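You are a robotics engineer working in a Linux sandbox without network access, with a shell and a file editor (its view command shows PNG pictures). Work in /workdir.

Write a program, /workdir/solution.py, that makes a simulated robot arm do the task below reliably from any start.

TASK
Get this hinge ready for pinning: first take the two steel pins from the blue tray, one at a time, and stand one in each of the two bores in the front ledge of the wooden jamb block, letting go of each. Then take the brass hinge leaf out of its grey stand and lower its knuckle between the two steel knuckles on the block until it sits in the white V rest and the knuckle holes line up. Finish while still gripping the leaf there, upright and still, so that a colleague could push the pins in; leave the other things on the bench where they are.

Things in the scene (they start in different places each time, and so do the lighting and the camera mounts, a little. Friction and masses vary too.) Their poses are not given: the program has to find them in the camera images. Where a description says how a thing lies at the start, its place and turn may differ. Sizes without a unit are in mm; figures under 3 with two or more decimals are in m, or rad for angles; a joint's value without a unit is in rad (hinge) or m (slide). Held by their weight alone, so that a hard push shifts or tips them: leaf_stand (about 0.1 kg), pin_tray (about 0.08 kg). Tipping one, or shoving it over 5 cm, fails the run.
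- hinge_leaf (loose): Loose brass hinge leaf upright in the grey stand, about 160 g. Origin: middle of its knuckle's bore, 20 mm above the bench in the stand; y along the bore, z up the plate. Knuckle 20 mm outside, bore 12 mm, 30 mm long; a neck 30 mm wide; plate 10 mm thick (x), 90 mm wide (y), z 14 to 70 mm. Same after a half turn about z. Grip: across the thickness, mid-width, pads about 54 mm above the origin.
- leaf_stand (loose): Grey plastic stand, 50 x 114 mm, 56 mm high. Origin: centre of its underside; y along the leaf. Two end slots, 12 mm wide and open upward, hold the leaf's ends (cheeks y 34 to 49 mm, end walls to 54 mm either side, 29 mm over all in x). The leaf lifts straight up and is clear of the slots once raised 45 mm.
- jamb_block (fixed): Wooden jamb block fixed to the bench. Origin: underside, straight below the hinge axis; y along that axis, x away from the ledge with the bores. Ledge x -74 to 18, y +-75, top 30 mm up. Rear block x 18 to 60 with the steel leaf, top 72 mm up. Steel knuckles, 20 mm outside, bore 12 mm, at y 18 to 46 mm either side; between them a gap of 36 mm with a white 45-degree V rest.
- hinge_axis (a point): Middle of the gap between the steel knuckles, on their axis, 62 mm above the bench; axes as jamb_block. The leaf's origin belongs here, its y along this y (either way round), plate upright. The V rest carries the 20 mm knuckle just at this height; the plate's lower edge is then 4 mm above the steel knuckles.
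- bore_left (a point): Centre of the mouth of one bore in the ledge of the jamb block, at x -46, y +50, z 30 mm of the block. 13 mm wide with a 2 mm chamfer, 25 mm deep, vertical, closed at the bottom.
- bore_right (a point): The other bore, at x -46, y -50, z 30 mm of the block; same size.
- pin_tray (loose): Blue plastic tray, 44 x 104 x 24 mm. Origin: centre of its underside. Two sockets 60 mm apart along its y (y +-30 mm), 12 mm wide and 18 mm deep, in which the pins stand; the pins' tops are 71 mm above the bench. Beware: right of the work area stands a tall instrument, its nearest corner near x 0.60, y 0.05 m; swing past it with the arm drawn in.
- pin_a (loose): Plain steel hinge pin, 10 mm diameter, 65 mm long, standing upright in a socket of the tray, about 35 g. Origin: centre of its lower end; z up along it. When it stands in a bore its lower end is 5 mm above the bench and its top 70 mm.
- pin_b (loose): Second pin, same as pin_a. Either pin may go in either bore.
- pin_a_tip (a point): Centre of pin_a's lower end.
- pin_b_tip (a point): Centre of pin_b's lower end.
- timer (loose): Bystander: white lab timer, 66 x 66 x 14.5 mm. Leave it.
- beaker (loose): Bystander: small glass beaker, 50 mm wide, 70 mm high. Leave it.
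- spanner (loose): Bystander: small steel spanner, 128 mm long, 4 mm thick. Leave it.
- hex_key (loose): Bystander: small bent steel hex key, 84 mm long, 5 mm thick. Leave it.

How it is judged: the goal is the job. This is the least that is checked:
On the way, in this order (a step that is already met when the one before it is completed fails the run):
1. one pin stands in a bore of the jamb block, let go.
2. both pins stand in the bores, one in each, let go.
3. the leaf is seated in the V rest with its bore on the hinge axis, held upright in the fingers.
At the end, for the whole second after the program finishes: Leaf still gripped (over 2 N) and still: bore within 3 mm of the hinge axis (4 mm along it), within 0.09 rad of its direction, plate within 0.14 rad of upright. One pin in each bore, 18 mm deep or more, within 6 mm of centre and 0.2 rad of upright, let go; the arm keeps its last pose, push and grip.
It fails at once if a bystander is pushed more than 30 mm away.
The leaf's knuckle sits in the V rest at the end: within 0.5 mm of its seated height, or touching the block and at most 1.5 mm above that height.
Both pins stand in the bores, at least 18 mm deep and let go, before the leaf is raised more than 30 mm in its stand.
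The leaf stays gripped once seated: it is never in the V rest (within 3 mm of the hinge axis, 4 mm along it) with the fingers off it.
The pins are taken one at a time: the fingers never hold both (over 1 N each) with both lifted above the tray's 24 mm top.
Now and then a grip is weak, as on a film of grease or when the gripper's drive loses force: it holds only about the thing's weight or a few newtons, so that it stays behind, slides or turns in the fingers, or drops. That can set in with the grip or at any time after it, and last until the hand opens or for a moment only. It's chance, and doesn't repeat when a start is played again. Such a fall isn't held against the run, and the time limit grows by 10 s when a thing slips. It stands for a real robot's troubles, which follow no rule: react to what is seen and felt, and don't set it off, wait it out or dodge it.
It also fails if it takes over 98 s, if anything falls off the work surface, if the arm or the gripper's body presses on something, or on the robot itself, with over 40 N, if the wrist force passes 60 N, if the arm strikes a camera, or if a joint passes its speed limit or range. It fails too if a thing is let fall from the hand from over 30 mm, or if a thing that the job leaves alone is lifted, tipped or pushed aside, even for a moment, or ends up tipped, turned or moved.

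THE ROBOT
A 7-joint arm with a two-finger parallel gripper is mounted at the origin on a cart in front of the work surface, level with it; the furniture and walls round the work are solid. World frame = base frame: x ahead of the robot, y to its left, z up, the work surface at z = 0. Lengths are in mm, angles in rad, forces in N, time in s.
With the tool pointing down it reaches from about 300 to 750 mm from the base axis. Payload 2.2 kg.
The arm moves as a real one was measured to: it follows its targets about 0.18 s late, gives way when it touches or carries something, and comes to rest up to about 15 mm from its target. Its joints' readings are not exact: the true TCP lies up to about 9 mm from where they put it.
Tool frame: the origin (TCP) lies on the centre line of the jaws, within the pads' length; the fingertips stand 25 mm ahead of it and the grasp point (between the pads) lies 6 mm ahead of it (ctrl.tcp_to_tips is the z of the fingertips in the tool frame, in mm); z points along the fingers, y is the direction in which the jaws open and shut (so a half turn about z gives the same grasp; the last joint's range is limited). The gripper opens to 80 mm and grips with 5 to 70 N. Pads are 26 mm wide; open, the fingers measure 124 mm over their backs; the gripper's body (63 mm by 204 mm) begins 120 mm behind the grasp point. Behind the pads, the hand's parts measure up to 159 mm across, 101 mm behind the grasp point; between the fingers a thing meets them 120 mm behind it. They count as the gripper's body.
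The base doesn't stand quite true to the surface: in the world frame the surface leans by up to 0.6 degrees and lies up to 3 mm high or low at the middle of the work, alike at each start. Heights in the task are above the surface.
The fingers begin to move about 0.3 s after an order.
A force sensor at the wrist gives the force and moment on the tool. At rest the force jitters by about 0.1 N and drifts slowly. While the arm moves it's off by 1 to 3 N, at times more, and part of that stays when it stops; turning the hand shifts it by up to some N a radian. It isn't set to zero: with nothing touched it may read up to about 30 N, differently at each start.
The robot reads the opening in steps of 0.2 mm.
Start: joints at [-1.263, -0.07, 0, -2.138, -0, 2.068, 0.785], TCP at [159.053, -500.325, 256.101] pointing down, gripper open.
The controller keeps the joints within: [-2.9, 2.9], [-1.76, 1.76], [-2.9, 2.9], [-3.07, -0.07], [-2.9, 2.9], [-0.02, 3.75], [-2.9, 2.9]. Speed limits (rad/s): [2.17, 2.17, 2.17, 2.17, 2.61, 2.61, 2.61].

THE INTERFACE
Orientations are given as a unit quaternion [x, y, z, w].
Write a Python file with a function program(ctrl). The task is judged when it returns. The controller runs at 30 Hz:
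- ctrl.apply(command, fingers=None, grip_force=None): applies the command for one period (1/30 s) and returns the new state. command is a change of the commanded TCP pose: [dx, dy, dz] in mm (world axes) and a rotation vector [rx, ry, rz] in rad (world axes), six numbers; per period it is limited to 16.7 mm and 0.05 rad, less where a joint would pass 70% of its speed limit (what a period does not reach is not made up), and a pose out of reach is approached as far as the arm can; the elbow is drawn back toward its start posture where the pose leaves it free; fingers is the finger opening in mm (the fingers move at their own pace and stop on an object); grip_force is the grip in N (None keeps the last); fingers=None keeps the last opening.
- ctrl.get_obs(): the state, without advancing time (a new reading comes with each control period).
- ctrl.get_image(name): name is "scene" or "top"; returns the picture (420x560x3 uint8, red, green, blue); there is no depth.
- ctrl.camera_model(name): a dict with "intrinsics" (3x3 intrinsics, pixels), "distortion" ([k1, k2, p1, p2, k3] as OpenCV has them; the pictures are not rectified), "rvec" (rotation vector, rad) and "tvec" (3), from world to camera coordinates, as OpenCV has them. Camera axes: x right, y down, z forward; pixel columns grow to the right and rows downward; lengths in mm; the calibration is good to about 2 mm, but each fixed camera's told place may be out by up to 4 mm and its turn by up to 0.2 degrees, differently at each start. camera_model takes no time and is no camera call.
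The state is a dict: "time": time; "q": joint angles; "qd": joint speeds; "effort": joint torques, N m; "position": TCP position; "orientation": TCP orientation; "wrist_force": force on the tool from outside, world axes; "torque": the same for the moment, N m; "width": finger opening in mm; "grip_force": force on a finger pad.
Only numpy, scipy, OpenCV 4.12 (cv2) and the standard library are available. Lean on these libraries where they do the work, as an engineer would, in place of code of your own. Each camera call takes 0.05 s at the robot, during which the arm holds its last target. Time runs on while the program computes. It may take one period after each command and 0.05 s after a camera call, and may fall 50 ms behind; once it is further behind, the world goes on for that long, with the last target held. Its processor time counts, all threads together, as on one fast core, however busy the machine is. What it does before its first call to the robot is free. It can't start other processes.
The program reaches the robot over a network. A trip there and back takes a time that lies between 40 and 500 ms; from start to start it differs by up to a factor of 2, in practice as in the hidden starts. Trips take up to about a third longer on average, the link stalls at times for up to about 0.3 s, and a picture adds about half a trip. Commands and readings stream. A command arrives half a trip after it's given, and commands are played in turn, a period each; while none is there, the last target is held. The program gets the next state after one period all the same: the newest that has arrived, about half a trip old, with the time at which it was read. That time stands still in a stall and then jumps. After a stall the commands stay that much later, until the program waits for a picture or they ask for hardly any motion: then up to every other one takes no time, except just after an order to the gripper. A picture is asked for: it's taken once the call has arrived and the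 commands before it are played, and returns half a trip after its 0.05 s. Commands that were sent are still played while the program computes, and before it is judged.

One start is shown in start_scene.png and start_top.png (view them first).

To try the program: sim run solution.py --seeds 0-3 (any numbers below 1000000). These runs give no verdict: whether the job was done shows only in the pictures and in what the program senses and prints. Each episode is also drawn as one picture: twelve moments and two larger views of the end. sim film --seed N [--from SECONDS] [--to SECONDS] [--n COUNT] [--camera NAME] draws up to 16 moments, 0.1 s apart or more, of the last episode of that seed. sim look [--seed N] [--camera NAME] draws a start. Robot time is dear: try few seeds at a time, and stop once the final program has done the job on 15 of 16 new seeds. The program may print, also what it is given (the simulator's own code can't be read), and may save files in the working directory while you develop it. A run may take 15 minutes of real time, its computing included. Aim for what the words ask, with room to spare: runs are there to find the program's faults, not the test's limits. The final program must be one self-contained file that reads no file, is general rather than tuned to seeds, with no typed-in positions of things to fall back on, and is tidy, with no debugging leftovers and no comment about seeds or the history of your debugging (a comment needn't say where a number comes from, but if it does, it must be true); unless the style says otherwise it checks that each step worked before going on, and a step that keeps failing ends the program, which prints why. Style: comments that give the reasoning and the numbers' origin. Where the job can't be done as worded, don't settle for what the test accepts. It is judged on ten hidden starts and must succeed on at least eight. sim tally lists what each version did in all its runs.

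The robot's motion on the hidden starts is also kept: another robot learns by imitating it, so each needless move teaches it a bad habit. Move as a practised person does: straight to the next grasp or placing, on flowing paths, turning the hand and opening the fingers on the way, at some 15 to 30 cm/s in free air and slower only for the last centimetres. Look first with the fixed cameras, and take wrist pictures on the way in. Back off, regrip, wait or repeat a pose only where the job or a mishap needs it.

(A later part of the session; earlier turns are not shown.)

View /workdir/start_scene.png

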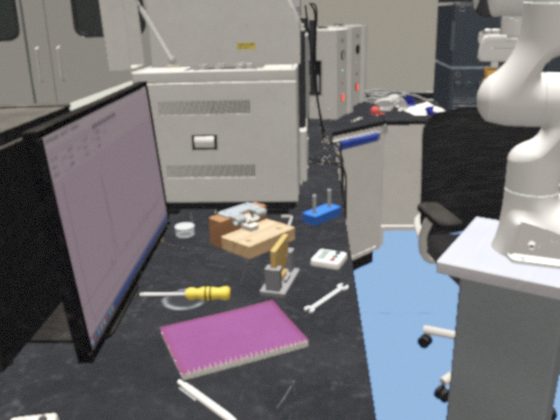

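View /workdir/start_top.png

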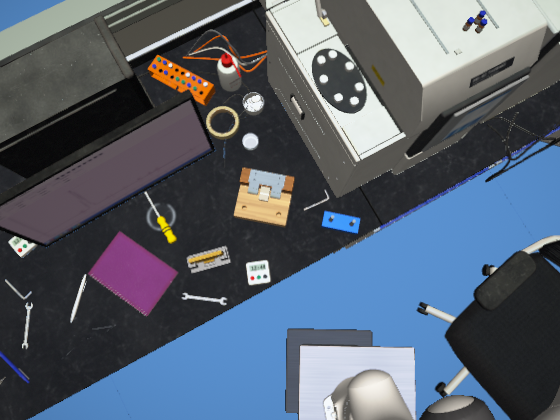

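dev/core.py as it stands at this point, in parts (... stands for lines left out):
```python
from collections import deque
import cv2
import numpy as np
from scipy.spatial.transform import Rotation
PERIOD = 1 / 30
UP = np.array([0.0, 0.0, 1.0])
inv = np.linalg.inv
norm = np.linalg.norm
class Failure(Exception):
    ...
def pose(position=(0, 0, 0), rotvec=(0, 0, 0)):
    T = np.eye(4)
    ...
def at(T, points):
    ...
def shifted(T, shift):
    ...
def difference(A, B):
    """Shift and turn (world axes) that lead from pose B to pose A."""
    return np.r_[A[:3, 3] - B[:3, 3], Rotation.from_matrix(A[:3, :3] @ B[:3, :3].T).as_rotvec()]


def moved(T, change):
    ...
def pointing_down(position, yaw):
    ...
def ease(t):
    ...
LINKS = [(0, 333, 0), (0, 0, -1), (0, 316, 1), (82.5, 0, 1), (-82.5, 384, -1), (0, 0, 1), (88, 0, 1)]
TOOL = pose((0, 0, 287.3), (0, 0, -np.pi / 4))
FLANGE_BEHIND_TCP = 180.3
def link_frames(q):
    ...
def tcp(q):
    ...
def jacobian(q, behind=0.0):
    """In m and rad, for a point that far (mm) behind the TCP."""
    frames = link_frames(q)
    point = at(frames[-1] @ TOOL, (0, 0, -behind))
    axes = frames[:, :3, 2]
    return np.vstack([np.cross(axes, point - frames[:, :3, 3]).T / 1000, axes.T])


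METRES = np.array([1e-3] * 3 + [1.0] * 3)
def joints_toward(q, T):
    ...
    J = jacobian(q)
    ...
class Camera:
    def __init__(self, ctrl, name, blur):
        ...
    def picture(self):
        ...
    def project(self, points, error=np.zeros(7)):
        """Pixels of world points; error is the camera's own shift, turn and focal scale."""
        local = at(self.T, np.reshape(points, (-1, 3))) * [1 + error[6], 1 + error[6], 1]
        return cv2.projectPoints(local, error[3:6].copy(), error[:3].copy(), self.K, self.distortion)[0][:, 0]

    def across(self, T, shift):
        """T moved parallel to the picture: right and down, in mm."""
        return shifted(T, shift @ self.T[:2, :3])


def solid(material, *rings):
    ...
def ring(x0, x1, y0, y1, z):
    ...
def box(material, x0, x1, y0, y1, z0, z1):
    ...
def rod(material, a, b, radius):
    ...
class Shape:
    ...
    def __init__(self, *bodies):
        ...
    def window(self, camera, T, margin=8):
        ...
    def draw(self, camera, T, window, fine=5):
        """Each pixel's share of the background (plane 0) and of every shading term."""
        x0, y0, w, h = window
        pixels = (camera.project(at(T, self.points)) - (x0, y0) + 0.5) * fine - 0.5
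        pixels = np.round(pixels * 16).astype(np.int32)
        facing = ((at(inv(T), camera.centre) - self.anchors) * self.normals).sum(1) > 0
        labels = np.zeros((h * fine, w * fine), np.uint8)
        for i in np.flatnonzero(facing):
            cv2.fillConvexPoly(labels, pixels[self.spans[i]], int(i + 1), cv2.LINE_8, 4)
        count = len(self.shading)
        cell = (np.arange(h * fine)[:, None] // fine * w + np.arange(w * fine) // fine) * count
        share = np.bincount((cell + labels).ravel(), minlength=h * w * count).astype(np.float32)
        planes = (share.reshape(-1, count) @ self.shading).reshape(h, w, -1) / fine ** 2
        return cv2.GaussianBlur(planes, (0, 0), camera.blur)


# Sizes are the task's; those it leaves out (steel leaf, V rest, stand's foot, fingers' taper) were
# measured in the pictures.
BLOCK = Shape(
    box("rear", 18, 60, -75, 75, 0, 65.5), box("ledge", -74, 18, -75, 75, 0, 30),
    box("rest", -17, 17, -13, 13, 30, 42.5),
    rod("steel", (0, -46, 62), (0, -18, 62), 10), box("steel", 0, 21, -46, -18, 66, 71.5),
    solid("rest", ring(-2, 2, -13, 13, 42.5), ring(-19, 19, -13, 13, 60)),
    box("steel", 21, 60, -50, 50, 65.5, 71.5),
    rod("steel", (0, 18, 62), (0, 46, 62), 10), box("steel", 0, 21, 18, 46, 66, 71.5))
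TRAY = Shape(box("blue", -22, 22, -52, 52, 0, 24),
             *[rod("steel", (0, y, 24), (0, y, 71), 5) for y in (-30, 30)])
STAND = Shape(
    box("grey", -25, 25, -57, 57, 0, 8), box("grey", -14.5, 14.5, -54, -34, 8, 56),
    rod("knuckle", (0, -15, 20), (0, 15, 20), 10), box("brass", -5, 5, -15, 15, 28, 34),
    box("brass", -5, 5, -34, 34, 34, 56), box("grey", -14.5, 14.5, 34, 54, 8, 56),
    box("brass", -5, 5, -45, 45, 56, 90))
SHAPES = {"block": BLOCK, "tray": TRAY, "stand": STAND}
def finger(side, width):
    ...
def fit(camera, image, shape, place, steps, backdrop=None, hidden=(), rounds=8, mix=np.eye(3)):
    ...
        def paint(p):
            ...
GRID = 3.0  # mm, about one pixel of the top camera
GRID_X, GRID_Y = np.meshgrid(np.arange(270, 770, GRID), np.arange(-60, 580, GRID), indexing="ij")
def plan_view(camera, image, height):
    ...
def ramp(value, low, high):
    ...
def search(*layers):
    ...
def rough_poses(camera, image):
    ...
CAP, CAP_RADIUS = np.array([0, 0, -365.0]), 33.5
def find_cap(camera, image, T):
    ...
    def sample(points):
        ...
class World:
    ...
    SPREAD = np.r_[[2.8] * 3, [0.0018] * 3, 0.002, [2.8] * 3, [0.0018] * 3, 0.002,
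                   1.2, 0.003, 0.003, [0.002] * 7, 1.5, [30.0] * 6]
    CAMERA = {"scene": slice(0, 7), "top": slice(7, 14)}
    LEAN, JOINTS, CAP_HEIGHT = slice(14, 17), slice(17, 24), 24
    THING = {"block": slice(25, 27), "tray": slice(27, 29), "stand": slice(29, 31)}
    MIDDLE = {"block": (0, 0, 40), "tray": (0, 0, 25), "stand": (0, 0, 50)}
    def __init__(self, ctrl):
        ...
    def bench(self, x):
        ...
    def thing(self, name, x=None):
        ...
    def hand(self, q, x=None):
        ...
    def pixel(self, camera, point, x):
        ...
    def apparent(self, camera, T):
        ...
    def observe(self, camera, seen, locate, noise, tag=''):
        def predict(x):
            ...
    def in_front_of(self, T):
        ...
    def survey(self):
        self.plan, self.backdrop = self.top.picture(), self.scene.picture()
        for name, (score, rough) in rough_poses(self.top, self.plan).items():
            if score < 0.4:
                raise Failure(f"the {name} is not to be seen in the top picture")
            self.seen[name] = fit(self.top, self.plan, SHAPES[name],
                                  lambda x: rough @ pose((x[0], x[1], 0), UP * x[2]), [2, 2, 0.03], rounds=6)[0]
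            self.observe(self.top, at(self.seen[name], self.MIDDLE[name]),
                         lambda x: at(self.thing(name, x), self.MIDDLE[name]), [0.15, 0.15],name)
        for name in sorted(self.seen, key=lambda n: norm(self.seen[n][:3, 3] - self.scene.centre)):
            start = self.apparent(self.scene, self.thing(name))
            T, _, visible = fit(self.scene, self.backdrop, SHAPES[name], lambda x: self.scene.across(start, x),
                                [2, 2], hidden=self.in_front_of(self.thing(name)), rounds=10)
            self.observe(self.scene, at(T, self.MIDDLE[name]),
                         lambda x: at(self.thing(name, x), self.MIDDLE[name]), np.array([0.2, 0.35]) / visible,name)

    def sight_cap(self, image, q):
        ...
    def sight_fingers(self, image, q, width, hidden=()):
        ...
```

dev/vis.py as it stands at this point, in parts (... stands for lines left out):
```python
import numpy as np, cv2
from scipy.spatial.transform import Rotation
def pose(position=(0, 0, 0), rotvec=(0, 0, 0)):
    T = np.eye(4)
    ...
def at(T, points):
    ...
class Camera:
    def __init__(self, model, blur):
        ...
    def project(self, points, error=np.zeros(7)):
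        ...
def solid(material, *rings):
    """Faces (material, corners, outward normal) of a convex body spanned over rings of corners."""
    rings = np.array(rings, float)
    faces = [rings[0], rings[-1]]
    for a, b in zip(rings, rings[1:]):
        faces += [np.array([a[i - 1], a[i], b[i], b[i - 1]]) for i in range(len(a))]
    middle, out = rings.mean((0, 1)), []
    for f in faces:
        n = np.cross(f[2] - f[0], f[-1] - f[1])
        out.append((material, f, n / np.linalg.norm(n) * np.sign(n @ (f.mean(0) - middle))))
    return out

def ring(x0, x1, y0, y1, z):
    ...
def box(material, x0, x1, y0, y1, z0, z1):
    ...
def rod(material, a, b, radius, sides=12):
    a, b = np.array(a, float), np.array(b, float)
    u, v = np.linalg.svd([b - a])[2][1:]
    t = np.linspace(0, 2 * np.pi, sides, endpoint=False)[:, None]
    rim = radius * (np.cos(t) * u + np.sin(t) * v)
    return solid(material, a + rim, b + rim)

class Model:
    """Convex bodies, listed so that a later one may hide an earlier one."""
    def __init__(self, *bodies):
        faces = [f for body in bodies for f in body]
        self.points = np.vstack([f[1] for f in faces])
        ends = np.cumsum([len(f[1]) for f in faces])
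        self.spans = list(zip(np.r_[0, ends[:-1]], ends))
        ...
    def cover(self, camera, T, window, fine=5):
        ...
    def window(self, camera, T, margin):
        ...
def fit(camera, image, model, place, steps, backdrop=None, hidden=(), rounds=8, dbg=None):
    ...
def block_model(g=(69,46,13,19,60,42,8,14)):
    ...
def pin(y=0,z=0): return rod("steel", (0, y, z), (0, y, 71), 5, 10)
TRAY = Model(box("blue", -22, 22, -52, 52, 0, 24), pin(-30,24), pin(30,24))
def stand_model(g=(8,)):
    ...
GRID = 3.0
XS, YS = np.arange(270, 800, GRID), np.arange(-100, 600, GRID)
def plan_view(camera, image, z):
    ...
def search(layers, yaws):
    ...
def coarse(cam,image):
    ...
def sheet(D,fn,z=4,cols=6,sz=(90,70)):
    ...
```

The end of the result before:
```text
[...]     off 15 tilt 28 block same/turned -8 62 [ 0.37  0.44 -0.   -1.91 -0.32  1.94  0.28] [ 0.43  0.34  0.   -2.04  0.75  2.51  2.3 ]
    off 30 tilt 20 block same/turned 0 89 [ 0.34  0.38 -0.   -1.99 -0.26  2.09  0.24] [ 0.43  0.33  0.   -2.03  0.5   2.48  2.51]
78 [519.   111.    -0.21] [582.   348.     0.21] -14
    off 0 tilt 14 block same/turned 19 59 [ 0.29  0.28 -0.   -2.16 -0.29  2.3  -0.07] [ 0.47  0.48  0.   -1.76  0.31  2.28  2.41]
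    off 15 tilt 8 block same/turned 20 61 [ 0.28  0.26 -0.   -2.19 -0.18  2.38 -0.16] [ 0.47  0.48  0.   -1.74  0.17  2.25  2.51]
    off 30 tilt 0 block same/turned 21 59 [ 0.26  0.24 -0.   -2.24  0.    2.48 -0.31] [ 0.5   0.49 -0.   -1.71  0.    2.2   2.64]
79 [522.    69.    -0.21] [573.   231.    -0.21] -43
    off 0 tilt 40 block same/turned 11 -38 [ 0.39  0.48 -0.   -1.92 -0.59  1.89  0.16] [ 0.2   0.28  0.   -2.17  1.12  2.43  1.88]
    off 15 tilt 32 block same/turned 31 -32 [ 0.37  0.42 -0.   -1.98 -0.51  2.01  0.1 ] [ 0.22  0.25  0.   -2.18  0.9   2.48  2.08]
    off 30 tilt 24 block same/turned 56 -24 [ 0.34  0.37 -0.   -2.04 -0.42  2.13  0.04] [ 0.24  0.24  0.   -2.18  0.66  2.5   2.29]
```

```bash
cd /workdir; cat > solution.py <<'E'
"""Stand two hinge pins in the jamb block's bores, then seat the brass leaf in the V rest.

Seeing: the things are located by drawing their shapes over both pictures. One look at the hand,
above the first pin, ties the cameras to the arm. Planning: grips and paths keep the hand clear of
the instrument and the monitor. Moving: the arm's lag and friction are fed forward, and the last
centimetres of each placing are guided by the wrist force.

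Units are mm, rad, N and s. Poses are relative to the bench unless something else is said.
"""
from collections import deque
from itertools import product

import cv2
import numpy as np
from scipy.spatial.transform import Rotation

PERIOD = 1 / 30
UP = np.array([0.0, 0.0, 1.0])
inv = np.linalg.inv
norm = np.linalg.norm


class Failure(Exception):
    """The job cannot go on; the message says why."""


class Mishap(Exception):
    """A step went wrong in a way that another try may mend."""


# ---------------------------------------------------------------- poses and kinematics

def pose(position=(0, 0, 0), rotvec=(0, 0, 0)):
    T = np.eye(4)
    T[:3, :3] = cv2.Rodrigues(np.array(rotvec, float))[0]
    T[:3, 3] = position
    return T


def at(T, points):
    return np.asarray(points, float) @ T[:3, :3].T + T[:3, 3]


def heading(T):
    return np.arctan2(T[1, 0], T[0, 0])


def direction(angle):
    return np.array([np.cos(angle), np.sin(angle), 0.0])


def difference(A, B):
    """Shift and turn (world axes) that lead from pose B to pose A."""
    return np.r_[A[:3, 3] - B[:3, 3], Rotation.from_matrix(A[:3, :3] @ B[:3, :3].T).as_rotvec()]


def moved(T, change):
    out = pose(rotvec=change[3:]) @ T
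    out[:3, 3] = T[:3, 3] + change[:3]
    return out


def hand_pose(stance):
    """The jaws always close level, so five numbers give the hand's pose: its stance.

    They are the TCP, the yaw of the tool's x axis, and the lean about the jaw axis
    (positive: the wrist goes toward the yaw direction).
    """
    x, y, z, yaw, lean = stance
    c, s, cl, sl = np.cos(yaw), np.sin(yaw), np.cos(lean), np.sin(lean)
    return np.array([[c * cl, s, -c * sl, x], [s * cl, -c, -s * sl, y], [-sl, 0, -cl, z], [0, 0, 0, 1]])


def stance_for(point, yaw, lean, in_hand=(0, 0, 0)):
    """The stance that brings a point of the tool frame to a point over the bench."""
    return np.r_[point - at(hand_pose((0, 0, 0, yaw, lean)), in_hand), yaw, lean]


def raised(stance, height):
    return stance + np.r_[0, 0, height, 0, 0]


# The Franka arm's published link table (a, d, quarter turns of twist). With this tool offset it
# gives the TCP that the robot reports.
LINKS = [(0, 333, 0), (0, 0, -1), (0, 316, 1), (82.5, 0, 1), (-82.5, 384, -1), (0, 0, 1), (88, 0, 1)]
TOOL = pose((0, 0, 287.3), (0, 0, -np.pi / 4))
FLANGE_BEHIND_TCP = 180.3
JOINT_LOW = np.array([-2.9, -1.76, -2.9, -3.07, -2.9, -0.02, -2.9])
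JOINT_HIGH = np.array([2.9, 1.76, 2.9, -0.07, 2.9, 3.75, 2.9])
JOINT_SPEED = np.array([2.17] * 4 + [2.61] * 3)
METRES = np.array([1e-3] * 3 + [1.0] * 3)


def link_frames(q):
    T, frames = np.eye(4), []
    for (a, d, twist), c, s in zip(LINKS, np.cos(q), np.sin(q)):
        flat = 1 - abs(twist)
        T = T @ np.array([[c, -s, 0, a], [s * flat, c * flat, -twist, -d * twist],
                          [s * twist, c * twist, flat, d * flat], [0, 0, 0, 1]])
        frames.append(T)
    return np.array(frames)


def tcp(q):
    return link_frames(q)[-1] @ TOOL


def jacobian(q, behind=0.0):
    """In m and rad, for a point that far (mm) behind the TCP."""
    frames = link_frames(q)
    point = at(frames[-1] @ TOOL, (0, 0, -behind))
    axes = frames[:, :3, 2]
    return np.vstack([np.cross(axes, point - frames[:, :3, 3]).T / 1000, axes.T])


def joints_toward(q, T, elbow=0.025):
    """One period of the controller's inverse kinematics; it was measured to draw joint 3 back 2.5 %."""
    J = jacobian(q)
    J_inv = np.linalg.pinv(J)
    q = q - elbow * q[2] * (np.eye(7) - J_inv @ J)[2]
    for _ in range(2):
        q = q + np.clip(J_inv @ (difference(T, tcp(q)) * METRES), -0.2, 0.2)
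    return q


def reachable(stance):
    bearing, T = np.arctan2(stance[1], stance[0]), hand_pose(stance)
    q = np.array([bearing, 0.4, 0, -2, 0, 2.4, np.pi / 4 + bearing - stance[3]])
    for _ in range(8):
        q = joints_toward(q, T, elbow=0.8)
    return norm(difference(T, tcp(q))) < 1 and min(*(q - JOINT_LOW), *(JOINT_HIGH - q)) > 0.2


# ---------------------------------------------------------------- shapes, drawn as the cameras see them

class Camera:
    def __init__(self, ctrl, name, blur):
        model = ctrl.camera_model(name)
        self.ctrl, self.name, self.blur = ctrl, name, blur
        self.K = np.array(model["intrinsics"], float)
        self.distortion = np.array(model["distortion"], float)
        self.T = pose(np.ravel(model["tvec"]), np.ravel(model["rvec"]))
        self.centre = inv(self.T)[:3, 3]

    def picture(self):
        return self.ctrl.get_image(self.name)

    def project(self, points, error=np.zeros(7)):
        """Pixels of world points; error is the camera's own shift, turn and focal scale."""
        local = at(self.T, np.reshape(points, (-1, 3))) * [1 + error[6], 1 + error[6], 1]
        return cv2.projectPoints(local, error[3:6].copy(), error[:3].copy(), self.K, self.distortion)[0][:, 0]

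    def sample(self, image, points):
        """The picture's values at a two-dimensional array of world points."""
        pixels = self.project(points).reshape(len(points), -1, 2).astype(np.float32)
        return cv2.remap(image, pixels, None, cv2.INTER_LINEAR).astype(np.float32)

    def across(self, T, shift):
        """T moved parallel to the picture: right and down, in mm."""
        return pose(shift @ self.T[:2, :3]) @ T


def solid(material, *rings):
    """Faces (material, corners, outward normal) of a convex body spanned over rings of corners."""
    rings = np.array(rings, float)
    faces = [rings[0], rings[-1]]
    for a, b in zip(rings, rings[1:]):
        faces += [np.array([a[i - 1], a[i], b[i], b[i - 1]]) for i in range(len(a))]
    normals = np.cross([f[2] - f[0] for f in faces], [f[-1] - f[1] for f in faces])
    middle = rings.mean((0, 1))
    return [(material, f, n / norm(n) * np.sign(n @ (f.mean(0) - middle))) for f, n in zip(faces, normals)]


def ring(x0, x1, y0, y1, z):
    return [(x0, y0, z), (x1, y0, z), (x1, y1, z), (x0, y1, z)]


def box(material, x0, x1, y0, y1, z0, z1):
    return solid(material, ring(x0, x1, y0, y1, z0), ring(x0, x1, y0, y1, z1))


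def rod(material, a, b, radius):
    a, b = np.array(a, float), np.array(b, float)
    u, v = np.linalg.svd([b - a])[2][1:]
    angle = np.linspace(0, 2 * np.pi, 12, endpoint=False)[:, None]
    rim = radius * (np.cos(angle) * u + np.sin(angle) * v)
    return solid(material, a + rim, b + rim)


def placed(T, faces):
    return [(material, at(T, corners), T[:3, :3] @ normal) for material, corners, normal in faces]


class Shape:
    """Convex bodies, listed so that a later one may hide an earlier one."""

    def __init__(self, *bodies):
        faces = [face for body in bodies for face in body]
        self.points = np.vstack([face[1] for face in faces])
        ends = np.cumsum([len(face[1]) for face in faces])
        self.spans = [slice(a, b) for a, b in zip(np.r_[0, ends], ends)]
        self.normals = np.array([face[2] for face in faces])
        self.anchors = np.array([face[1][0] for face in faces])
        # A material's colour is taken to be linear in the normal: four unknowns that take up any
        # lighting. Row and column 0 stand for the background.
        materials = sorted({face[0] for face in faces})
        self.shading = np.zeros((len(faces) + 1, 1 + 4 * len(materials)), np.float32)
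        self.shading[0, 0] = 1
        for row, (material, _, normal) in zip(self.shading[1:], faces):
            first = 1 + 4 * materials.index(material)
            row[first:first + 4] = np.r_[1, normal]

    def window(self, T, camera, margin=8):
        pixels = camera.project(at(T, self.points))
        low = np.clip(np.floor(pixels.min(0)) - margin, 0, (552, 412)).astype(int)
        high = np.clip(np.ceil(pixels.max(0)) + margin, low + 8, (560, 420)).astype(int)
        return (*low, *(high - low))

    def draw(self, T, camera, window, fine=5):
        """Each pixel's share of the background (plane 0) and of every shading term."""
        x0, y0, w, h = window
        pixels = (camera.project(at(T, self.points)) - (x0, y0) + 0.5) * fine - 0.5
        pixels = np.round(pixels * 16).astype(np.int32)
        facing = ((at(inv(T), camera.centre) - self.anchors) * self.normals).sum(1) > 0
        labels = np.zeros((h * fine, w * fine), np.uint8)
        for i in np.flatnonzero(facing):
            cv2.fillConvexPoly(labels, pixels[self.spans[i]], int(i + 1), cv2.LINE_8, 4)
        count = len(self.shading)
        cell = (np.arange(h * fine)[:, None] // fine * w + np.arange(w * fine) // fine) * count
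        share = np.bincount((cell + labels).ravel(), minlength=h * w * count).astype(np.float32)
        planes = (share.reshape(-1, count) @ self.shading).reshape(h, w, -1) / fine ** 2
        return cv2.GaussianBlur(planes, (0, 0), camera.blur)


# Sizes are the task's; those it leaves out (steel leaf, V rest, stand's foot, fingers' taper) were
# measured in the pictures.
SHAPES = {
    "block": Shape(
        box("rear", 18, 60, -75, 75, 0, 65.5), box("ledge", -74, 18, -75, 75, 0, 30),
        box("rest", -17, 17, -13, 13, 30, 42.5),
        rod("steel", (0, -46, 62), (0, -18, 62), 10), box("steel", 0, 21, -46, -18, 66, 71.5),
        solid("rest", ring(-2, 2, -13, 13, 42.5), ring(-19, 19, -13, 13, 60)),
        box("steel", 21, 60, -50, 50, 65.5, 71.5),
        rod("steel", (0, 18, 62), (0, 46, 62), 10), box("steel", 0, 21, 18, 46, 66, 71.5)),
    "tray": Shape(box("blue", -22, 22, -52, 52, 0, 24),
                  *[rod("steel", (0, y, 24), (0, y, 71), 5) for y in (-30, 30)]),
    "stand": Shape(
        box("grey", -25, 25, -57, 57, 0, 8), box("grey", -14.5, 14.5, -54, -34, 8, 56),
        rod("knuckle", (0, -15, 20), (0, 15, 20), 10), box("brass", -5, 5, -15, 15, 28, 34),
        box("brass", -5, 5, -34, 34, 34, 56), box("grey", -14.5, 14.5, 34, 54, 8, 56),
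        box("brass", -5, 5, -45, 45, 56, 90))}
LEAF_FACES = (rod("brass", (0, -15, 0), (0, 15, 0), 10) + box("brass", -5, 5, -15, 15, 8, 14)
              + box("brass", -5, 5, -45, 45, 14, 70))
LYING_PIN = Shape(rod("steel", (0, -32.5, 0), (0, 32.5, 0), 5))


def finger(side, width):
    return solid("finger", *[ring(-13, 13, side * width / 2, side * (width / 2 + thick), z)
                             for z, thick in ((25, 3), (-39, 31), (-95, 40))])


def unhidden(camera, window, others):
    clear = np.ones(window[:1:-1], np.float32)
    for shape, T in others:
        clear *= cv2.erode(shape.draw(T, camera, window, 2)[..., 0], np.ones((3, 3))) > 0.95
    return clear


def fit(camera, image, sketch, steps, backdrop=None, hidden=(), grey_weight=1.0, rounds=10):
    """Adjust x until sketch(x), a shape and its pose, looks like the picture.

    Colours are solved for in each round. What lies behind comes from the backdrop picture or,
    without one, from the pixels just outside the outline. steps are changes of x that move the
    outline by about a pixel. Returns x, the colour error left, and the share that is in view.
    """
    x = np.zeros(len(steps))
    window = x0, y0, w, h = Shape.window(*sketch(x), camera)
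    crop, mix = np.s_[y0:y0 + h, x0:x0 + w], np.eye(3) - (1 - grey_weight) / 3
    seen = image[crop] @ mix
    weight = clear = unhidden(camera, window, hidden)

    def draw(x):
        return Shape.draw(*sketch(x), camera, window)

    def paint(planes):
        return (planes.reshape(h * w, -1)[:, 1:] @ colours).reshape(h, w, 3) + planes[..., :1] * behind

    for _ in range(rounds):
        planes = draw(x)
        if backdrop is None:
            outside = cv2.erode((planes[..., 0] > 0.97).astype(np.float32), np.ones((3, 3)))[..., None]
            means = np.dstack([seen, (seen ** 2).mean(2), np.ones((h, w))]) * outside
            means = cv2.GaussianBlur(means, (0, 0), 1.5)
            means /= means[..., 4:] + 1e-6
            behind = means[..., :3]
            doubt = (means[..., 3] - (behind ** 2).mean(2)) * planes[..., 0]
        else:
            behind, doubt = backdrop[crop] @ mix, 0
        terms = planes[..., 1:].reshape(h * w, -1).astype(float)
        weighted = terms.T * weight.ravel()
        colours = np.linalg.solve(weighted @ terms + 0.02 * np.eye(len(weighted)),
                                  weighted @ (seen - planes[..., :1] * behind).reshape(-1, 3))
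        residual = seen - paint(planes)
        squared = (residual ** 2).mean(2)
        weight = clear / (1 + (squared + 4 * doubt) / 20 ** 2)
        slopes = np.array([paint(draw(x + d)) - paint(draw(x - d)) for d in np.diag(steps) / 2])
        weighted = (slopes * weight[..., None]).reshape(len(x), -1)
        change = np.linalg.solve(weighted @ slopes.reshape(len(x), -1).T + np.eye(len(x)),
                                 weighted @ residual.ravel())
        x += np.clip(1.3 * change, -2, 2) * steps  # reweighted steps fall short, hence the 1.3
        if abs(change).max() < 0.03:
            break
    inside = planes[..., 0] < 0.97
    count = (inside * clear).sum() + 1
    return x, np.sqrt((squared * inside * clear).sum() / count), count / (inside.sum() + 1)


# ---------------------------------------------------------------- finding things

GRID = 3.0  # about one pixel of the top camera
GRID_X, GRID_Y = np.meshgrid(np.arange(240, 770, GRID), np.arange(-80, 600, GRID), indexing="ij")


def plan_view(camera, image, height):
    """Red, green and blue of the bench within reach, rectified at a given height."""
    return camera.sample(image, np.dstack([GRID_X, GRID_Y, np.full_like(GRID_X, height)])).transpose(2, 0, 1)


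def ramp(value, low, high):
    return np.clip((value - low) / (high - low), 0, 1)


def search(*layers):
    """Score (1 is ideal) and pose at which each (feature map, outline) is full inside, empty around."""
    gx, gy = np.mgrid[-36:37, -36:37] * GRID
    best = (-np.inf,)
    for yaw in np.radians(np.arange(-90, 90, 6)):
        x, y = gx * np.cos(yaw) + gy * np.sin(yaw), gy * np.cos(yaw) - gx * np.sin(yaw)
        score = 0
        for feature, outline in layers:
            inside = outline(x, y).astype(np.float32)
            rim = cv2.dilate(inside, np.ones((7, 7))) - inside
            score = score + cv2.filter2D(feature, -1, inside / inside.sum() - rim / rim.sum())
        _, top, _, (j, i) = cv2.minMaxLoc(score / len(layers))
        best = max(best, (top, GRID_X[i, j], GRID_Y[i, j], yaw))
    return best[0], pose((best[1], best[2], 0), UP * best[3])


def rough_poses(camera, image):
    """The block by its wood, the tray by its blue, the leaf as a yellow bar on a light stand."""
    r, g, b = plan_view(camera, image, 27)
    warmth = (r - b) / (r + b + 40)
    light = ramp((r + g + b) / 3, 70, 110)
    r, g, b = plan_view(camera, image, 90)
    yellow = ramp(np.minimum(r, g) - b, 50, 110)
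    return {
        "block": search((ramp(warmth, 0.06, 0.16),
                         lambda x, y: (abs(y) < 75) & (x > -75) & (x < 72) & ((abs(y) > 48) | (x < -6)))),
        "tray": search((ramp(-warmth, 0.15, 0.45), lambda x, y: (abs(x) < 23) & (abs(y) < 52))),
        "stand": search((yellow, lambda x, y: (abs(x) < 6) & (abs(y) < 45)),
                        (light, lambda x, y: (abs(x) < 25) & (abs(y) < 57)))}


def fit_from_above(camera, image, shape, rough, **options):
    def place(x):
        return rough @ pose((x[0], x[1], 0), UP * x[2])

    return place(fit(camera, image, lambda x: (shape, place(x)), [2, 2, 0.03], **options)[0])


# From above the wrist hides the fingers, but its dark round cap lies on the tool's axis. Place and
# radius were measured in the pictures.
CAP, CAP_RADIUS = np.array([0, 0, -365.0]), 33.5


def find_cap(camera, image, hand):
    """The cap's centre near where the hand's pose puts it, or None."""
    grey = image.mean(2).astype(np.float32)
    centre = at(hand, CAP)
    angle = np.linspace(0, 2 * np.pi, 72, endpoint=False)
    rays = np.c_[np.cos(angle), np.sin(angle)] @ hand[:3, :2].T
    view = camera.centre - centre
    rays = rays[rays @ view > -0.6 * norm(view[:2])]  # on the far side hardly any white rim shows
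    trials = (centre + np.mgrid[-18:19:2, -18:19:2].reshape(2, -1).T @ hand[:3, :2].T)[:, None]
    contrast = (camera.sample(grey, trials + rays[::3] * (CAP_RADIUS + 2))
                - camera.sample(grey, trials + rays[::3] * (CAP_RADIUS - 2))).mean(1)
    centre = trials[contrast.argmax(), 0]
    radii, rows = CAP_RADIUS + np.arange(-5, 5.1, 0.25), np.arange(len(rays))
    A = np.c_[rays @ hand[:3, :2], np.ones(len(rays))]
    for _ in range(2):
        profile = camera.sample(grey, centre + rays[:, None] * radii[:, None])
        level = (profile[:, :4].mean(1) + profile.max(1)) / 2
        i = np.maximum((profile > level[:, None]).argmax(1), 1)
        below, above = profile[rows, i - 1], profile[rows, i]
        edge = radii[i - 1] + 0.25 * (level - below) / (above - below + 1e-6)
        weight = np.ones(len(rays))
        for _ in range(4):
            circle = np.linalg.lstsq(A * weight[:, None], edge * weight, rcond=None)[0]
            weight = 1 / np.hypot(1, (A @ circle - edge) / 0.7)
        centre = centre + hand[:3, :2] @ circle[:2]
    return centre if contrast.max() > 30 and np.median(abs(A @ circle - edge)) < 1.2 else None


class World:
    """Where the things and the hand truly are: a Kalman filter over everything that is told inexactly."""

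    CAMERA = {"scene": slice(0, 7), "top": slice(7, 14)}
    LEAN, JOINTS, CAP_HEIGHT = slice(14, 17), slice(17, 24), 24
    THING = {"block": slice(25, 27), "tray": slice(27, 29), "stand": slice(29, 31)}
    # Standard deviations before any look; the cameras' follow from the task's 4 mm and 0.2 degrees.
    SPREAD = np.array(([2.8] * 3 + [0.0018] * 3 + [0.002]) * 2 + [1.2, 0.003, 0.003]
                      + [0.002] * 7 + [1.5] + [30.0] * 6)
    MIDDLE = {"block": (0, 0, 40), "tray": (0, 0, 25), "stand": (0, 0, 50)}

    def __init__(self, ctrl):
        self.scene, self.top = Camera(ctrl, "scene", blur=1.0), Camera(ctrl, "top", blur=0.5)
        self.x, self.P = np.zeros(len(self.SPREAD)), np.diag(self.SPREAD ** 2)
        # The joints' reading errors and the bench's height and lean belong to the rig. These were
        # calibrated from pictures of the hand in many poses, and serve as the filter's first guess.
        self.x[self.JOINTS] = np.array([0.5, -5.5, 1.5, -4.7, 15.0, -23.4, 0]) / 1000
        self.x[self.LEAN] = -1, 0, 0.006
        self.seen, self.backdrop = {}, {}

    def bench(self, x):
        height, about_x, about_y = x[self.LEAN]
        middle = np.array([520, 260, 0])  # the point at which the height is counted
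        return pose(middle + UP * height, (about_x, about_y, 0)) @ pose(-middle)

    def thing(self, name, x=None):
        x = self.x if x is None else x
        return pose((*x[self.THING[name]], 0)) @ self.seen[name]

    def hand(self, q, x=None):
        x = self.x if x is None else x
        return inv(self.bench(x)) @ tcp(q + x[self.JOINTS])

    def apparent(self, camera, T=np.eye(4)):
        """The pose at which the told camera model draws what the real camera shows of pose T."""
        error = self.x[self.CAMERA[camera.name]]
        return inv(camera.T) @ pose(error[:3], error[3:6]) @ camera.T @ self.bench(self.x) @ T

    def observe(self, camera, apparent_point, locate, noise):
        """Take in that the point locate(x) shows there, to noise pixels. False if that is implausible."""
        def pixel(x):
            return camera.project(at(self.bench(x), locate(x)), x[self.CAMERA[camera.name]])[0]

        expected, steps = pixel(self.x), self.SPREAD / 100
        H = np.array([pixel(self.x + d) - expected for d in np.diag(steps)]).T / steps
        S = H @ self.P @ H.T + np.diag(np.square(noise))
        surprise = camera.project(apparent_point)[0] - expected
        if surprise @ inv(S) @ surprise > 5 ** 2:
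            return False
        gain = self.P @ H.T @ inv(S)
        self.x, self.P = self.x + gain @ surprise, self.P - gain @ S @ gain.T
        return True

    def in_front_of(self, point):
        """The things that may hide this point from the scene camera."""
        def distance(p):
            return norm((p - self.scene.centre)[:2])

        return [(SHAPES[name], self.apparent(self.scene, self.thing(name))) for name in self.seen
                if distance(self.thing(name)[:3, 3]) < distance(point) - 1]

    def observe_thing(self, camera, name, T, noise):
        middle = self.MIDDLE[name]
        return self.observe(camera, at(T, middle), lambda x: at(self.thing(name, x), middle), noise)

    def survey(self):
        """Find the things from above, then in the scene picture, which ties the two cameras together."""
        self.backdrop = {camera.name: camera.picture() for camera in (self.top, self.scene)}
        for name, (score, rough) in rough_poses(self.top, self.backdrop["top"]).items():
            if score < 0.35:
                raise Failure(f"the {name} is not to be seen in the top picture")
            self.seen[name] = fit_from_above(self.top, self.backdrop["top"], SHAPES[name], rough, rounds=6)
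            self.observe_thing(self.top, name, self.seen[name], [0.15, 0.15])
        agreed = 0
        for name in sorted(self.seen, key=lambda n: norm(self.seen[n][:3, 3] - self.scene.centre)):
            start = self.apparent(self.scene, self.thing(name))
            shift, _, visible = fit(self.scene, self.backdrop["scene"],
                                    lambda x: (SHAPES[name], self.scene.across(start, x)), [2, 2],
                                    hidden=self.in_front_of(self.thing(name)[:3, 3]))
            agreed += self.observe_thing(self.scene, name, self.scene.across(start, shift),
                                         np.array([0.2, 0.35]) / visible)
        if agreed < 2:
            raise Failure("the two cameras disagree about where the things are")

    def sight_cap(self, image, q):
        centre = find_cap(self.top, image, self.apparent(self.top, self.hand(q)))
        return centre is not None and self.observe(
            self.top, centre, lambda x: at(self.hand(q, x), CAP + UP * x[self.CAP_HEIGHT]), [0.2, 0.2])

    def hand_view(self, state):
        """The hand's apparent pose in the scene camera, and its far and near finger."""
        hand = self.apparent(self.scene, self.hand(state["q"]))
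        near = np.sign(at(inv(hand), self.scene.centre)[1])
        return hand, finger(-near, state["width"]), finger(near, state["width"])

    def sight_fingers(self, image, state):
        """The ribbed fingers shade unevenly, so their orange counts for more than their brightness."""
        hand, *fingers = self.hand_view(state)
        shape, middle = Shape(*fingers), (0, 0, -35)
        shift, misfit, _ = fit(self.scene, image, lambda x: (shape, self.scene.across(hand, x)), [2, 2],
                               self.backdrop["scene"], self.in_front_of(hand[:3, 3]), grey_weight=0.3)
        return misfit < 15 and self.observe(self.scene, at(self.scene.across(hand, shift), middle),
                                            lambda x: at(self.hand(state["q"], x), middle), [0.25, 0.4])

    def sight_leaf(self, image, state, in_hand):
        """The leaf's pose in the hand; between the pads it can only slide and turn in its own plane."""
        hand, far, near = self.hand_view(state)

        def slipped(x):
            return in_hand @ pose((0, x[2], x[3] + 50), (x[4], 0, 0)) @ pose(UP * -50)

        def sketch(x):
            return Shape(far, placed(slipped(x), LEAF_FACES), near), self.scene.across(hand, x[:2])

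        x, misfit, _ = fit(self.scene, image, sketch, [2, 2, 4, 2, 0.06], self.backdrop["scene"],
                           grey_weight=0.6, rounds=16)
        return slipped(x), misfit

    def changed_at(self, image, foot):
        """Has a pin come or gone just above this point since the survey? None if that cannot be seen."""
        view = self.scene.centre - foot
        side = np.cross(UP, view) / norm(view[:2])
        points = foot + np.arange(2, 22, 2.0)[:, None, None] * UP + np.array([0, -11, 11])[:, None] * side
        points = at(self.apparent(self.scene), points)
        change = norm(self.scene.sample(image, points) - self.scene.sample(self.backdrop["scene"], points), axis=2)
        u, v = self.scene.project(points[:, 0]).round().astype(int).T
        window = (u.min() - 5, v.min() - 5, np.ptp(u) + 11, np.ptp(v) + 11)
        others = [(shape, T) for shape, T in self.in_front_of(foot) if norm((T[:3, 3] - foot)[:2]) > 80]
        usable = (unhidden(self.scene, window, others)[v - window[1], u - window[0]] > 0) & (change[:, 1:].max(1) < 20)
        if not usable[:3].any():  # only near its foot is a pin sure to stand against blue or wood
            return None
        return bool(change[usable, 0].max() > 25)

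    def find_lying_pin(self, image):
        """Pose (y along it) of a pin that lies on the bench or the ledge, or None."""
        change = norm(plan_view(self.top, image, 5) - plan_view(self.top, self.backdrop["top"], 5), axis=0)
        score, rough = search((ramp(change, 20, 60), lambda x, y: (abs(x) < 5) & (abs(y) < 32)))
        if score < 0.5:
            return None
        centre = rough[:3, 3] + UP * 5
        higher = centre + (self.top.centre - centre) * 30 / (self.top.centre - centre)[2]
        x, y, _ = at(inv(self.seen["block"]), higher)
        rough[:3, 3] = higher if -74 < x < 18 and abs(y) < 75 else centre
        T = fit_from_above(self.top, image, LYING_PIN, rough, backdrop=self.backdrop["top"])
        return pose(self.thing("tray")[:3, 3] - self.seen["tray"][:3, 3]) @ T


# ---------------------------------------------------------------- keeping clear

def obstacle(T, x0, x1, y0, y1, z0, z1):
    low, high = np.array([x0, y0, z0]), np.array([x1, y1, z1])
    return inv(T @ pose((low + high) / 2)), (high - low) / 2


# The instrument and the monitor, from the corner nearest the work. They were triangulated in the two
# cameras and checked by touch: the instrument begins some 40 mm nearer than the task's "x 0.60".
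FURNITURE = [obstacle(pose((561, 59, 0), UP * np.radians(30.3)), 0, 600, -600, 0, 0, 390),
             obstacle(pose((683, 409, 0), UP * np.radians(32)) @ pose(rotvec=(0, 0.07, 0)), 0, 300, 0, 600, 0, 390)]

# Balls (x, y, z, radius) in the tool frame that fill out the hand's body, the wrist and the fingers.
HAND_BALLS = np.array(
    [(x, y, z, 12) for x in (-10, 10) for y in (-90, 90) for z in (-126, -150, -175, -195, -215)]
    + [(0, y, z, 31) for y in range(-70, 71, 20) for z in (-145, -180)]
    + [(0, 0, z, 49) for z in range(-210, -350, -25)]
    + [(0, y, z, 17) for y in (-35, 35) for z in (-50, -75, -100)]
    + [(x, side * y, z, radius) for x in (-9, 9) for side in (-1, 1)
       for y, z, radius in ((14, 21, 4), (20, 8, 5), (25, -8, 6), (30, -26, 8))], float)


def clearance(stances, obstacles, balls=HAND_BALLS):
    """For each stance, the least gap between the hand and the obstacles."""
    hands = np.array([hand_pose(s) for s in stances])
    centres = balls[:, :3] @ hands[:, :3, :3].transpose(0, 2, 1) + hands[:, None, :3, 3]
    gaps = []
    for to_local, half in obstacles:
        outside = abs(at(to_local, centres)) - half
        gaps.append(norm(np.maximum(outside, 0), axis=2) + np.minimum(outside.max(2), 0) - balls[:, 3])
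    return np.min(gaps, axis=(0, 2))


def choose(costs, gaps, usable):
    """Index of the plainest usable option that leaves 12 mm; less room costs dearly, under 3 mm is out."""
    for i in np.argsort(np.array(costs) + np.maximum(12 - gaps, 0) ** 2 / 8):
        if gaps[i] > 3 and usable(i):
            return i
    return None


# ---------------------------------------------------------------- paths, as one stance per period

TOP_SPEED, TOP_ACCELERATION, TOP_TURN = 290.0, 900.0, 1.25


def ease(t):
    """Minimum-jerk progress from 0 to 1, with peak speed 1.875 and peak acceleration 5.77."""
    t = np.clip(t, 0, 1)
    return t ** 3 * (10 - 15 * t + 6 * t * t)


def duration(distance, turn=0.0):
    return max(1.875 * distance / TOP_SPEED, np.sqrt(5.77 * distance / TOP_ACCELERATION),
               1.875 * turn / TOP_TURN, 0.2)


def ticks(seconds):
    return np.linspace(0, seconds, int(np.ceil(seconds / PERIOD)) + 1)[1:]


def line(start, goal, seconds):
    return start + ease(ticks(seconds) / seconds)[:, None] * (goal - start)


def arc(start, goal, top, rise, fall, bow=0.0):
    """Up to height top, across and down, blended; plumb for the first rise and the last fall mm.

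    bow draws the middle of the way toward the robot, where there is room to turn the hand.
    """
    top = max(top, start[2] + rise + 5, goal[2] + fall + 3)
    up, down, change = top - start[2], top - goal[2], goal - start
    t_up, t_down = duration(up), 1.2 * duration(down)
    t_across = duration(np.hypot(norm(change[:2]), 2.5 * bow), norm(change[3:]))
    share = np.linspace(0, 1, 50)
    leave = t_up * np.interp(rise, up * ease(share), share)
    spare = t_down * np.interp(fall, down * ease(share), share)
    total = max(leave + t_across + spare, t_up + t_down)
    t = ticks(total)
    across = ease((t - leave) / (total - spare - leave))[:, None]
    path = start + across * change
    middle = (start + goal)[:2] / 2
    path[:, :2] -= bow * np.sin(np.pi * across) * middle / norm(middle)
    path[:, 2] = start[2] + up * ease(t / t_up) - down * ease((t - total) / t_down + 1)
    return path


def swing(start, goal, inner, turned_by):
    """Round the base at an even pace, drawn in to radius inner until the instrument is passed."""
    (a0, r0), (a1, r1) = [(np.arctan2(s[1], s[0]), norm(s[:2])) for s in (start, goal)]
    s = np.linspace(0, 1, 200)
    angle = a0 + (a1 - a0) * s
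    radius = r0 + (inner - r0) * ease(s / 0.6) + (r1 - inner) * ease((s - 0.6) / 0.5) / ease(0.8)
    height = start[2] + (goal[2] - start[2]) * ease((s - 0.4) / 0.9) / ease(0.6 / 0.9)
    points = np.c_[radius * np.cos(angle), radius * np.sin(angle), height]
    length = np.r_[0, np.cumsum(norm(np.diff(points, axis=0), axis=1))]
    cruise = max(length[-1] / TOP_SPEED, norm((goal - start)[3:]) / TOP_TURN / turned_by)
    t = ticks(cruise + 0.9)

    def progress(end):
        done = np.cumsum(ease(t / 0.8) * ease(end - t))
        return done / done[-1]

    return np.c_[np.transpose([np.interp(progress(t[-1]) * length[-1], length, c) for c in points.T]),
                 start[3:] + progress(turned_by * cruise + 0.9)[:, None] * (goal - start)[3:]]


# ---------------------------------------------------------------- following a path

# The arm behaves as springs and dampers at the joints and at the flange (SI units), with dry friction
# in the joints; the values were fitted to a logged motion. Friction is fed forward at 90 %, since
# too much would make it hunt.
JOINT_SPRING, JOINT_DAMPER = np.diag([40, 30, 50, 25, 35, 25, 10]), np.diag([4, 6, 5, 5, 3, 2, 1])
FLANGE_SPRING, FLANGE_DAMPER = np.diag([400] * 3 + [15] * 3), np.diag([37] * 3 + [2] * 3)
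JOINT_FRICTION = 0.9 * np.array([0.85, 0.9, 0.75, 1.17, 0.92, 0.45, 0.6])
JOINT_INERTIA, FLANGE_MASS = np.diag([0.25, 0.25, 0.15, 0.1, 0.1, 0.1, 0.1]), 4.5
LEVER = np.array([1.0] * 3 + [150.0] * 3)  # mm that weigh as much as a radian


class Arm:
    """Makes the true hand follow stances, to about a millimetre where it moves slowly."""

    def __init__(self, ctrl, world):
        self.ctrl, self.world = ctrl, world
        self.state = ctrl.get_obs()
        self.q = np.array(self.state["q"], float)  # the joints that go with the wanted pose
        self.sent = tcp(self.q)
        self.recent = deque([self.sent] * 16, 16)
        self.velocity, self.sliding = np.zeros(6), np.zeros(7)
        self.ahead, self.trim = np.zeros(6), np.zeros(6)
        self.forces, self.zero = deque([self.state["wrist_force"]] * 6, 6), self.state["wrist_force"]
        self.fingers, self.grip, self.load = None, None, 0.0
        self.stance = np.r_[self.hand[:3, 3], heading(self.hand), 0]
        self.rebase()

    @property
    def hand(self):
        return self.world.hand(self.state["q"])

    @property
    def force(self):
        return np.mean(list(self.forces)[-3:], 0) - self.zero

    def tare(self):
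        self.zero = np.mean(self.forces, 0)

    def as_read(self, stance):
        """What the robot will report when the hand truly has this stance."""
        return tcp(self.q) @ inv(self.world.hand(self.q)) @ hand_pose(stance)

    def rebase(self):
        """After the world's estimate has changed, take up the difference gradually."""
        self.slack, self.since = difference(self.recent[-1], self.as_read(self.stance)), 0.0

    def path_error(self):
        """Error to the nearest point of the last half second's path, so that lag is no error; and speed."""
        here, path = tcp(self.state["q"]), np.array(self.recent)
        errors = LEVER * np.c_[path[:, :3, 3] - here[:3, 3],
                               Rotation.from_matrix(path[:, :3, :3] @ here[:3, :3].T).as_rotvec()]
        legs = np.diff(errors, axis=0)
        along = np.clip(-(errors[:-1] * legs).sum(1) / ((legs ** 2).sum(1) + 1e-9), 0, 1)
        nearest = errors[:-1] + along[:, None] * legs
        error = np.clip(nearest[norm(nearest, axis=1).argmin()], -4, 4) / LEVER
        return error, norm(legs[-8:], axis=1).max() / PERIOD

    def spring_stretch(self, wanted):
        """How far the command must lead the wanted pose for the springs to supply the torque needed."""
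        q = joints_toward(self.q, wanted)
        turn, self.q = q - self.q, q
        self.sliding += (np.sign(turn) - self.sliding) * (1 - np.exp(-abs(turn) / 0.0007))
        velocity = difference(wanted, self.recent[-1]) * METRES / PERIOD
        acceleration = np.clip(velocity - self.velocity, -0.05, 0.05) / PERIOD
        self.velocity = velocity
        J, F = jacobian(q), jacobian(q, FLANGE_BEHIND_TCP)
        torque = (JOINT_FRICTION * self.sliding + self.load * J[2]
                  + 0.9 * (JOINT_DAMPER + F.T @ FLANGE_DAMPER @ F) @ turn / PERIOD
                  + (JOINT_INERTIA + FLANGE_MASS * F[:3].T @ F[:3]) @ np.linalg.pinv(J) @ acceleration)
        return J @ np.linalg.solve(JOINT_SPRING + F.T @ FLANGE_SPRING @ F, torque) / METRES

    def step(self, stance, touching=False):
        self.stance, self.since = stance, self.since + PERIOD
        wanted = moved(self.as_read(stance), self.slack * (1 - ease(self.since / 0.45)))
        error, speed = self.path_error()
        if touching:  # in contact an error of place is no cause to push harder
            error[:3] = 0
        self.trim += 1.8 * PERIOD * error / (1 + (speed / 80) ** 2) - 0.1 * min(speed / TOP_SPEED, 1) * self.trim
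        self.ahead += 0.7 * (self.spring_stretch(wanted) - self.ahead)
        self.recent.append(wanted)

        # The controller drops whatever exceeds its limits per period; stay inside them and catch up later.
        command = difference(moved(wanted, self.ahead + self.trim + 0.3 * error), self.sent)
        joint_share = abs(np.linalg.pinv(jacobian(self.q)) @ (command * METRES)) / PERIOD / JOINT_SPEED
        command /= max(1, norm(command[:3]) / 16, norm(command[3:]) / 0.049, joint_share.max() / 0.58)
        self.sent = moved(self.sent, command)
        self.state = self.ctrl.apply(command, fingers=self.fingers, grip_force=self.grip)
        self.forces.append(self.state["wrist_force"])

    def wait(self, seconds, until=lambda: False, touching=False):
        for _ in ticks(seconds):
            if until():
                break
            self.step(self.stance, touching)
        return until()

    def picture(self, camera):
        image = camera.picture()
        self.state = self.ctrl.get_obs()
        return image
E
cat > dev/job.py <<'E'


# ---------------------------------------------------------------- the job

OPENING = 26.0  # leaves 8 mm each side of pin or plate
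TRAVEL = 86.0  # height of whatever hangs lowest on the way: 14 mm over pins, knuckles and beaker
CREEP = 45.0  # speed over the last centimetres of a placing
PIN_GRIP = 63.0  # TCP above the pin's lower end: the pads cover 27 mm and stay 13 mm above the ledge
TRIES = 4

PIN_BALLS = np.array([(0, 0, z, 5) for z in range(5, 61, 11)], float)
LEAF_BALLS = np.array([(0, y, 19, 5) for y in range(-40, 41, 16)] + [(0, y, 0, 10) for y in (-5, 5)], float)


class Job:
    def __init__(self, ctrl):
        self.world = World(ctrl)
        self.world.survey()
        self.arm = Arm(ctrl, self.world)
        self.sockets, self.bores = self.plan_order()
        self.filled = []  # the bores in which a pin stands
        self.in_hand, self.balls = None, HAND_BALLS  # what is held: its pose in the tool frame

    # ---- places

    def socket(self, side):
        return at(self.world.thing("tray"), (0, 30 * side, 24))

    def bore(self, side):
        return at(self.world.thing("block"), (-46, 50 * side, 30))

    def leaf(self):
        return self.world.thing("stand") @ pose(UP * 20)

    def hinge(self):
        return self.world.thing("block") @ pose(UP * 62)

    def obstacles(self, leaf=True):
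        block, stand = self.world.thing("block"), self.world.thing("stand")
        pins = [self.socket(side) for side in self.sockets] + [self.bore(side) for side in self.filled]
        return (FURNITURE + [obstacle(block, -10, 60, -46, 46, 0, 72), obstacle(block, 18, 60, -75, 75, 0, 66)]
                + [obstacle(stand, -5, 5, -45, 45, 0, 90)] * leaf
                + [obstacle(pose(p * [1, 1, 0]), -5, 5, -5, 5, 0, 71) for p in pins])

    # ---- planning

    def plan_order(self):
        """Which pin goes first and into which bore: the shortest tour from the arm's start to the leaf."""
        def tour(sides):
            a, b = sides
            stops = [tcp(self.arm.q)[:3, 3], self.socket(a), self.bore(b), self.socket(-a), self.bore(-b),
                     self.leaf()[:3, 3]]
            return norm(np.diff(stops, axis=0), axis=1).sum()

        a, b = min(product((-1, 1), repeat=2), key=tour)
        return [a, -a], [b, -b]

    def side_on(self):
        """The yaw at which the scene camera looks through the gap between the fingers.

        Distance from that camera is what is known worst. With this yaw such an error only shifts the
        pin along the pads, and by as much as it shifts the bore, so it cancels.
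        """
        view = self.world.scene.centre - (self.world.thing("tray") + self.world.thing("block"))[:3, 3] / 2
        return np.arctan2(view[1], view[0])

    def plan_pin_grip(self, socket):
        turns = list(product(np.radians(np.arange(-120, 91, 15)), np.radians([0, -12, 12, -24, 24])))
        stances = [stance_for(self.socket(socket) + UP * (PIN_GRIP - 18), self.side_on() + turn, lean)
                   for turn, lean in turns]
        best = choose([abs(turn) * 3 + abs(lean) * 15 for turn, lean in turns],
                      clearance(stances, self.obstacles()), lambda i: reachable(stances[i]))
        if best is None:
            raise Failure("there is no room for the hand to reach a pin")
        return stances[best]

    def plan_insertion(self, bore, yaw, in_hand):
        """The stance that holds the pin upright with its end at the bore's mouth, turned least from yaw."""
        lean = -np.arctan2(in_hand[0, 2], -in_hand[2, 2])
        turns = np.radians(np.arange(-180, 181, 15))
        stances = [stance_for(self.bore(bore), yaw + turn, lean, in_hand[:3, 3]) for turn in turns]
        deep = [raised(s, -24) for s in stances]
        best = choose(abs(turns) * 3, clearance(deep, self.obstacles()) + 4, lambda i: reachable(deep[i]))
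        return None if best is None else stances[best]

    def plan_leaf_grip(self):
        """Grasp stance, and the yaw for the V rest.

        Mid-width and upright wherever there is room. The hand's long side lies across the plate, so
        near the furniture it grips toward one end and leans along the plate. That lean stays until
        the end; where it is in the way at the block, the leaf is given a half turn.
        """
        options, costs = [], []
        for offset, lean, halves in product(np.arange(-30, 31, 10), np.radians(np.arange(-48, 49, 4)),
                                            ((1, 1), (1, -1), (-1, 1))):
            if offset * lean < 0:
                continue
            # Where a finger's lower edge passes over the stand's cheeks (36 mm up) it keeps 5 mm clear.
            c, s = np.cos(lean), abs(np.sin(lean))
            short_of_cheek = max(30 - (abs(offset) - 25 * s + 13 * c), 0)
            height = max(57, 41 + 25 * c + 13 * s - short_of_cheek * c / (s + 1e-6))
            options.append([np.r_[at(T, (0, offset * half * halves[0], height)),
                                  heading(T) + half * np.pi / 2, lean * halves[0]]
                            for T, half in zip((self.leaf(), self.hinge()), halves)])
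            costs.append(abs(offset) / 12 + abs(lean) * 6 + 8 * (min(halves) < 0))
        options = np.array(options)
        gaps = np.minimum(clearance(options[:, 0], FURNITURE), clearance(options[:, 1], FURNITURE))
        best = choose(costs, gaps, lambda i: reachable(options[i, 0]) and reachable(options[i, 1]))
        if best is None:
            raise Failure("the leaf stands so close to the furniture that no grip has room at both stand and block")
        return options[best, 0], options[best, 1, 3]

    def clearest(self, paths, obstacles):
        """The first path that keeps 12 mm clear, or as much as its ends do; else the best of them."""
        best = (-np.inf, None)
        for path in paths:
            gaps = clearance(path[::-2], obstacles, self.balls)
            spare = gaps.min() - min(12, gaps[0] - 2, gaps[-1] - 2)
            if spare >= 0:
                return path
            best = max(best, (spare, path), key=lambda pair: pair[0])
        return best[1]

    def route(self, goal, rise, fall, obstacles):
        start = self.arm.stance
        hang = max(s[2] - (at(hand_pose(s), self.balls[:, :3])[:, 2] - self.balls[:, 3]).min() for s in (start, goal))
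        return self.clearest((arc(start, goal, TRAVEL + hang + extra, rise + extra, fall + extra, bow)
                              for bow in (0, 30, 60, 100, 150) for extra in (0, 12, 24, 40)), obstacles)

    # ---- acting

    def check_hold(self):
        """Pin and plate read 6 to 9 mm between the soft pads; much less, and the hand is empty."""
        if self.in_hand is not None and self.arm.state["width"] < 4:
            raise Mishap("it slipped out of the fingers")

    def follow(self, path, touching=False):
        for stance in path:
            self.arm.step(stance, touching)
            self.check_hold()
            if norm(self.arm.force) > 20:  # far beyond the sensor's error in motion
                self.give_way()
                raise Failure("the hand ran into something")

    def give_way(self):
        """Take the strain out of a contact by making the hand's real place the wanted one."""
        here = np.r_[self.arm.hand[:3, 3], self.arm.stance[3:]]
        for stance in line(self.arm.stance, here, 0.25):
            self.arm.step(stance, touching=True)

    def look_at_hand(self):
        arm, world = self.arm, self.world
        arm.wait(0.1)
        above, q = arm.picture(world.top), arm.state["q"]
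        side = arm.picture(world.scene)
        seen = world.sight_cap(above, q) & world.sight_fingers(side, arm.state)
        arm.rebase()
        return seen

    def grasp(self, path, thing, balls, force, weight):
        """Come down along path and close on the thing, whose pose is given."""
        arm = self.arm
        for i, stance in enumerate(path):
            if i == len(path) - 5:  # the fingers start 0.3 s late, when the hand has arrived
                arm.fingers, arm.grip = 0, force
            if i <= len(path) - 15:
                arm.tare()
            arm.step(stance)
            if arm.force[2] > 6:
                self.give_way()
                raise Mishap("a finger came down on something")
        arm.wait(1.5, lambda: arm.state["width"] < 11 and arm.state["grip_force"] > 0.6 * force)
        if not 4 < arm.state["width"] < 11:
            raise Mishap("the fingers did not close on it")
        if arm.state["grip_force"] < 0.6 * force:
            raise Mishap("the grip is weak")
        arm.tare()
        arm.zero, arm.load = arm.zero - UP * weight, weight
        # The pads centre the thing between them and lay it parallel; along them it stays where it was.
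        in_hand = inv(arm.hand) @ thing
        lean = np.arctan2(in_hand[0, 2], -in_hand[2, 2])
        return lean, in_hand[:3, 3] * [1, 0, 1]
E
echo
```

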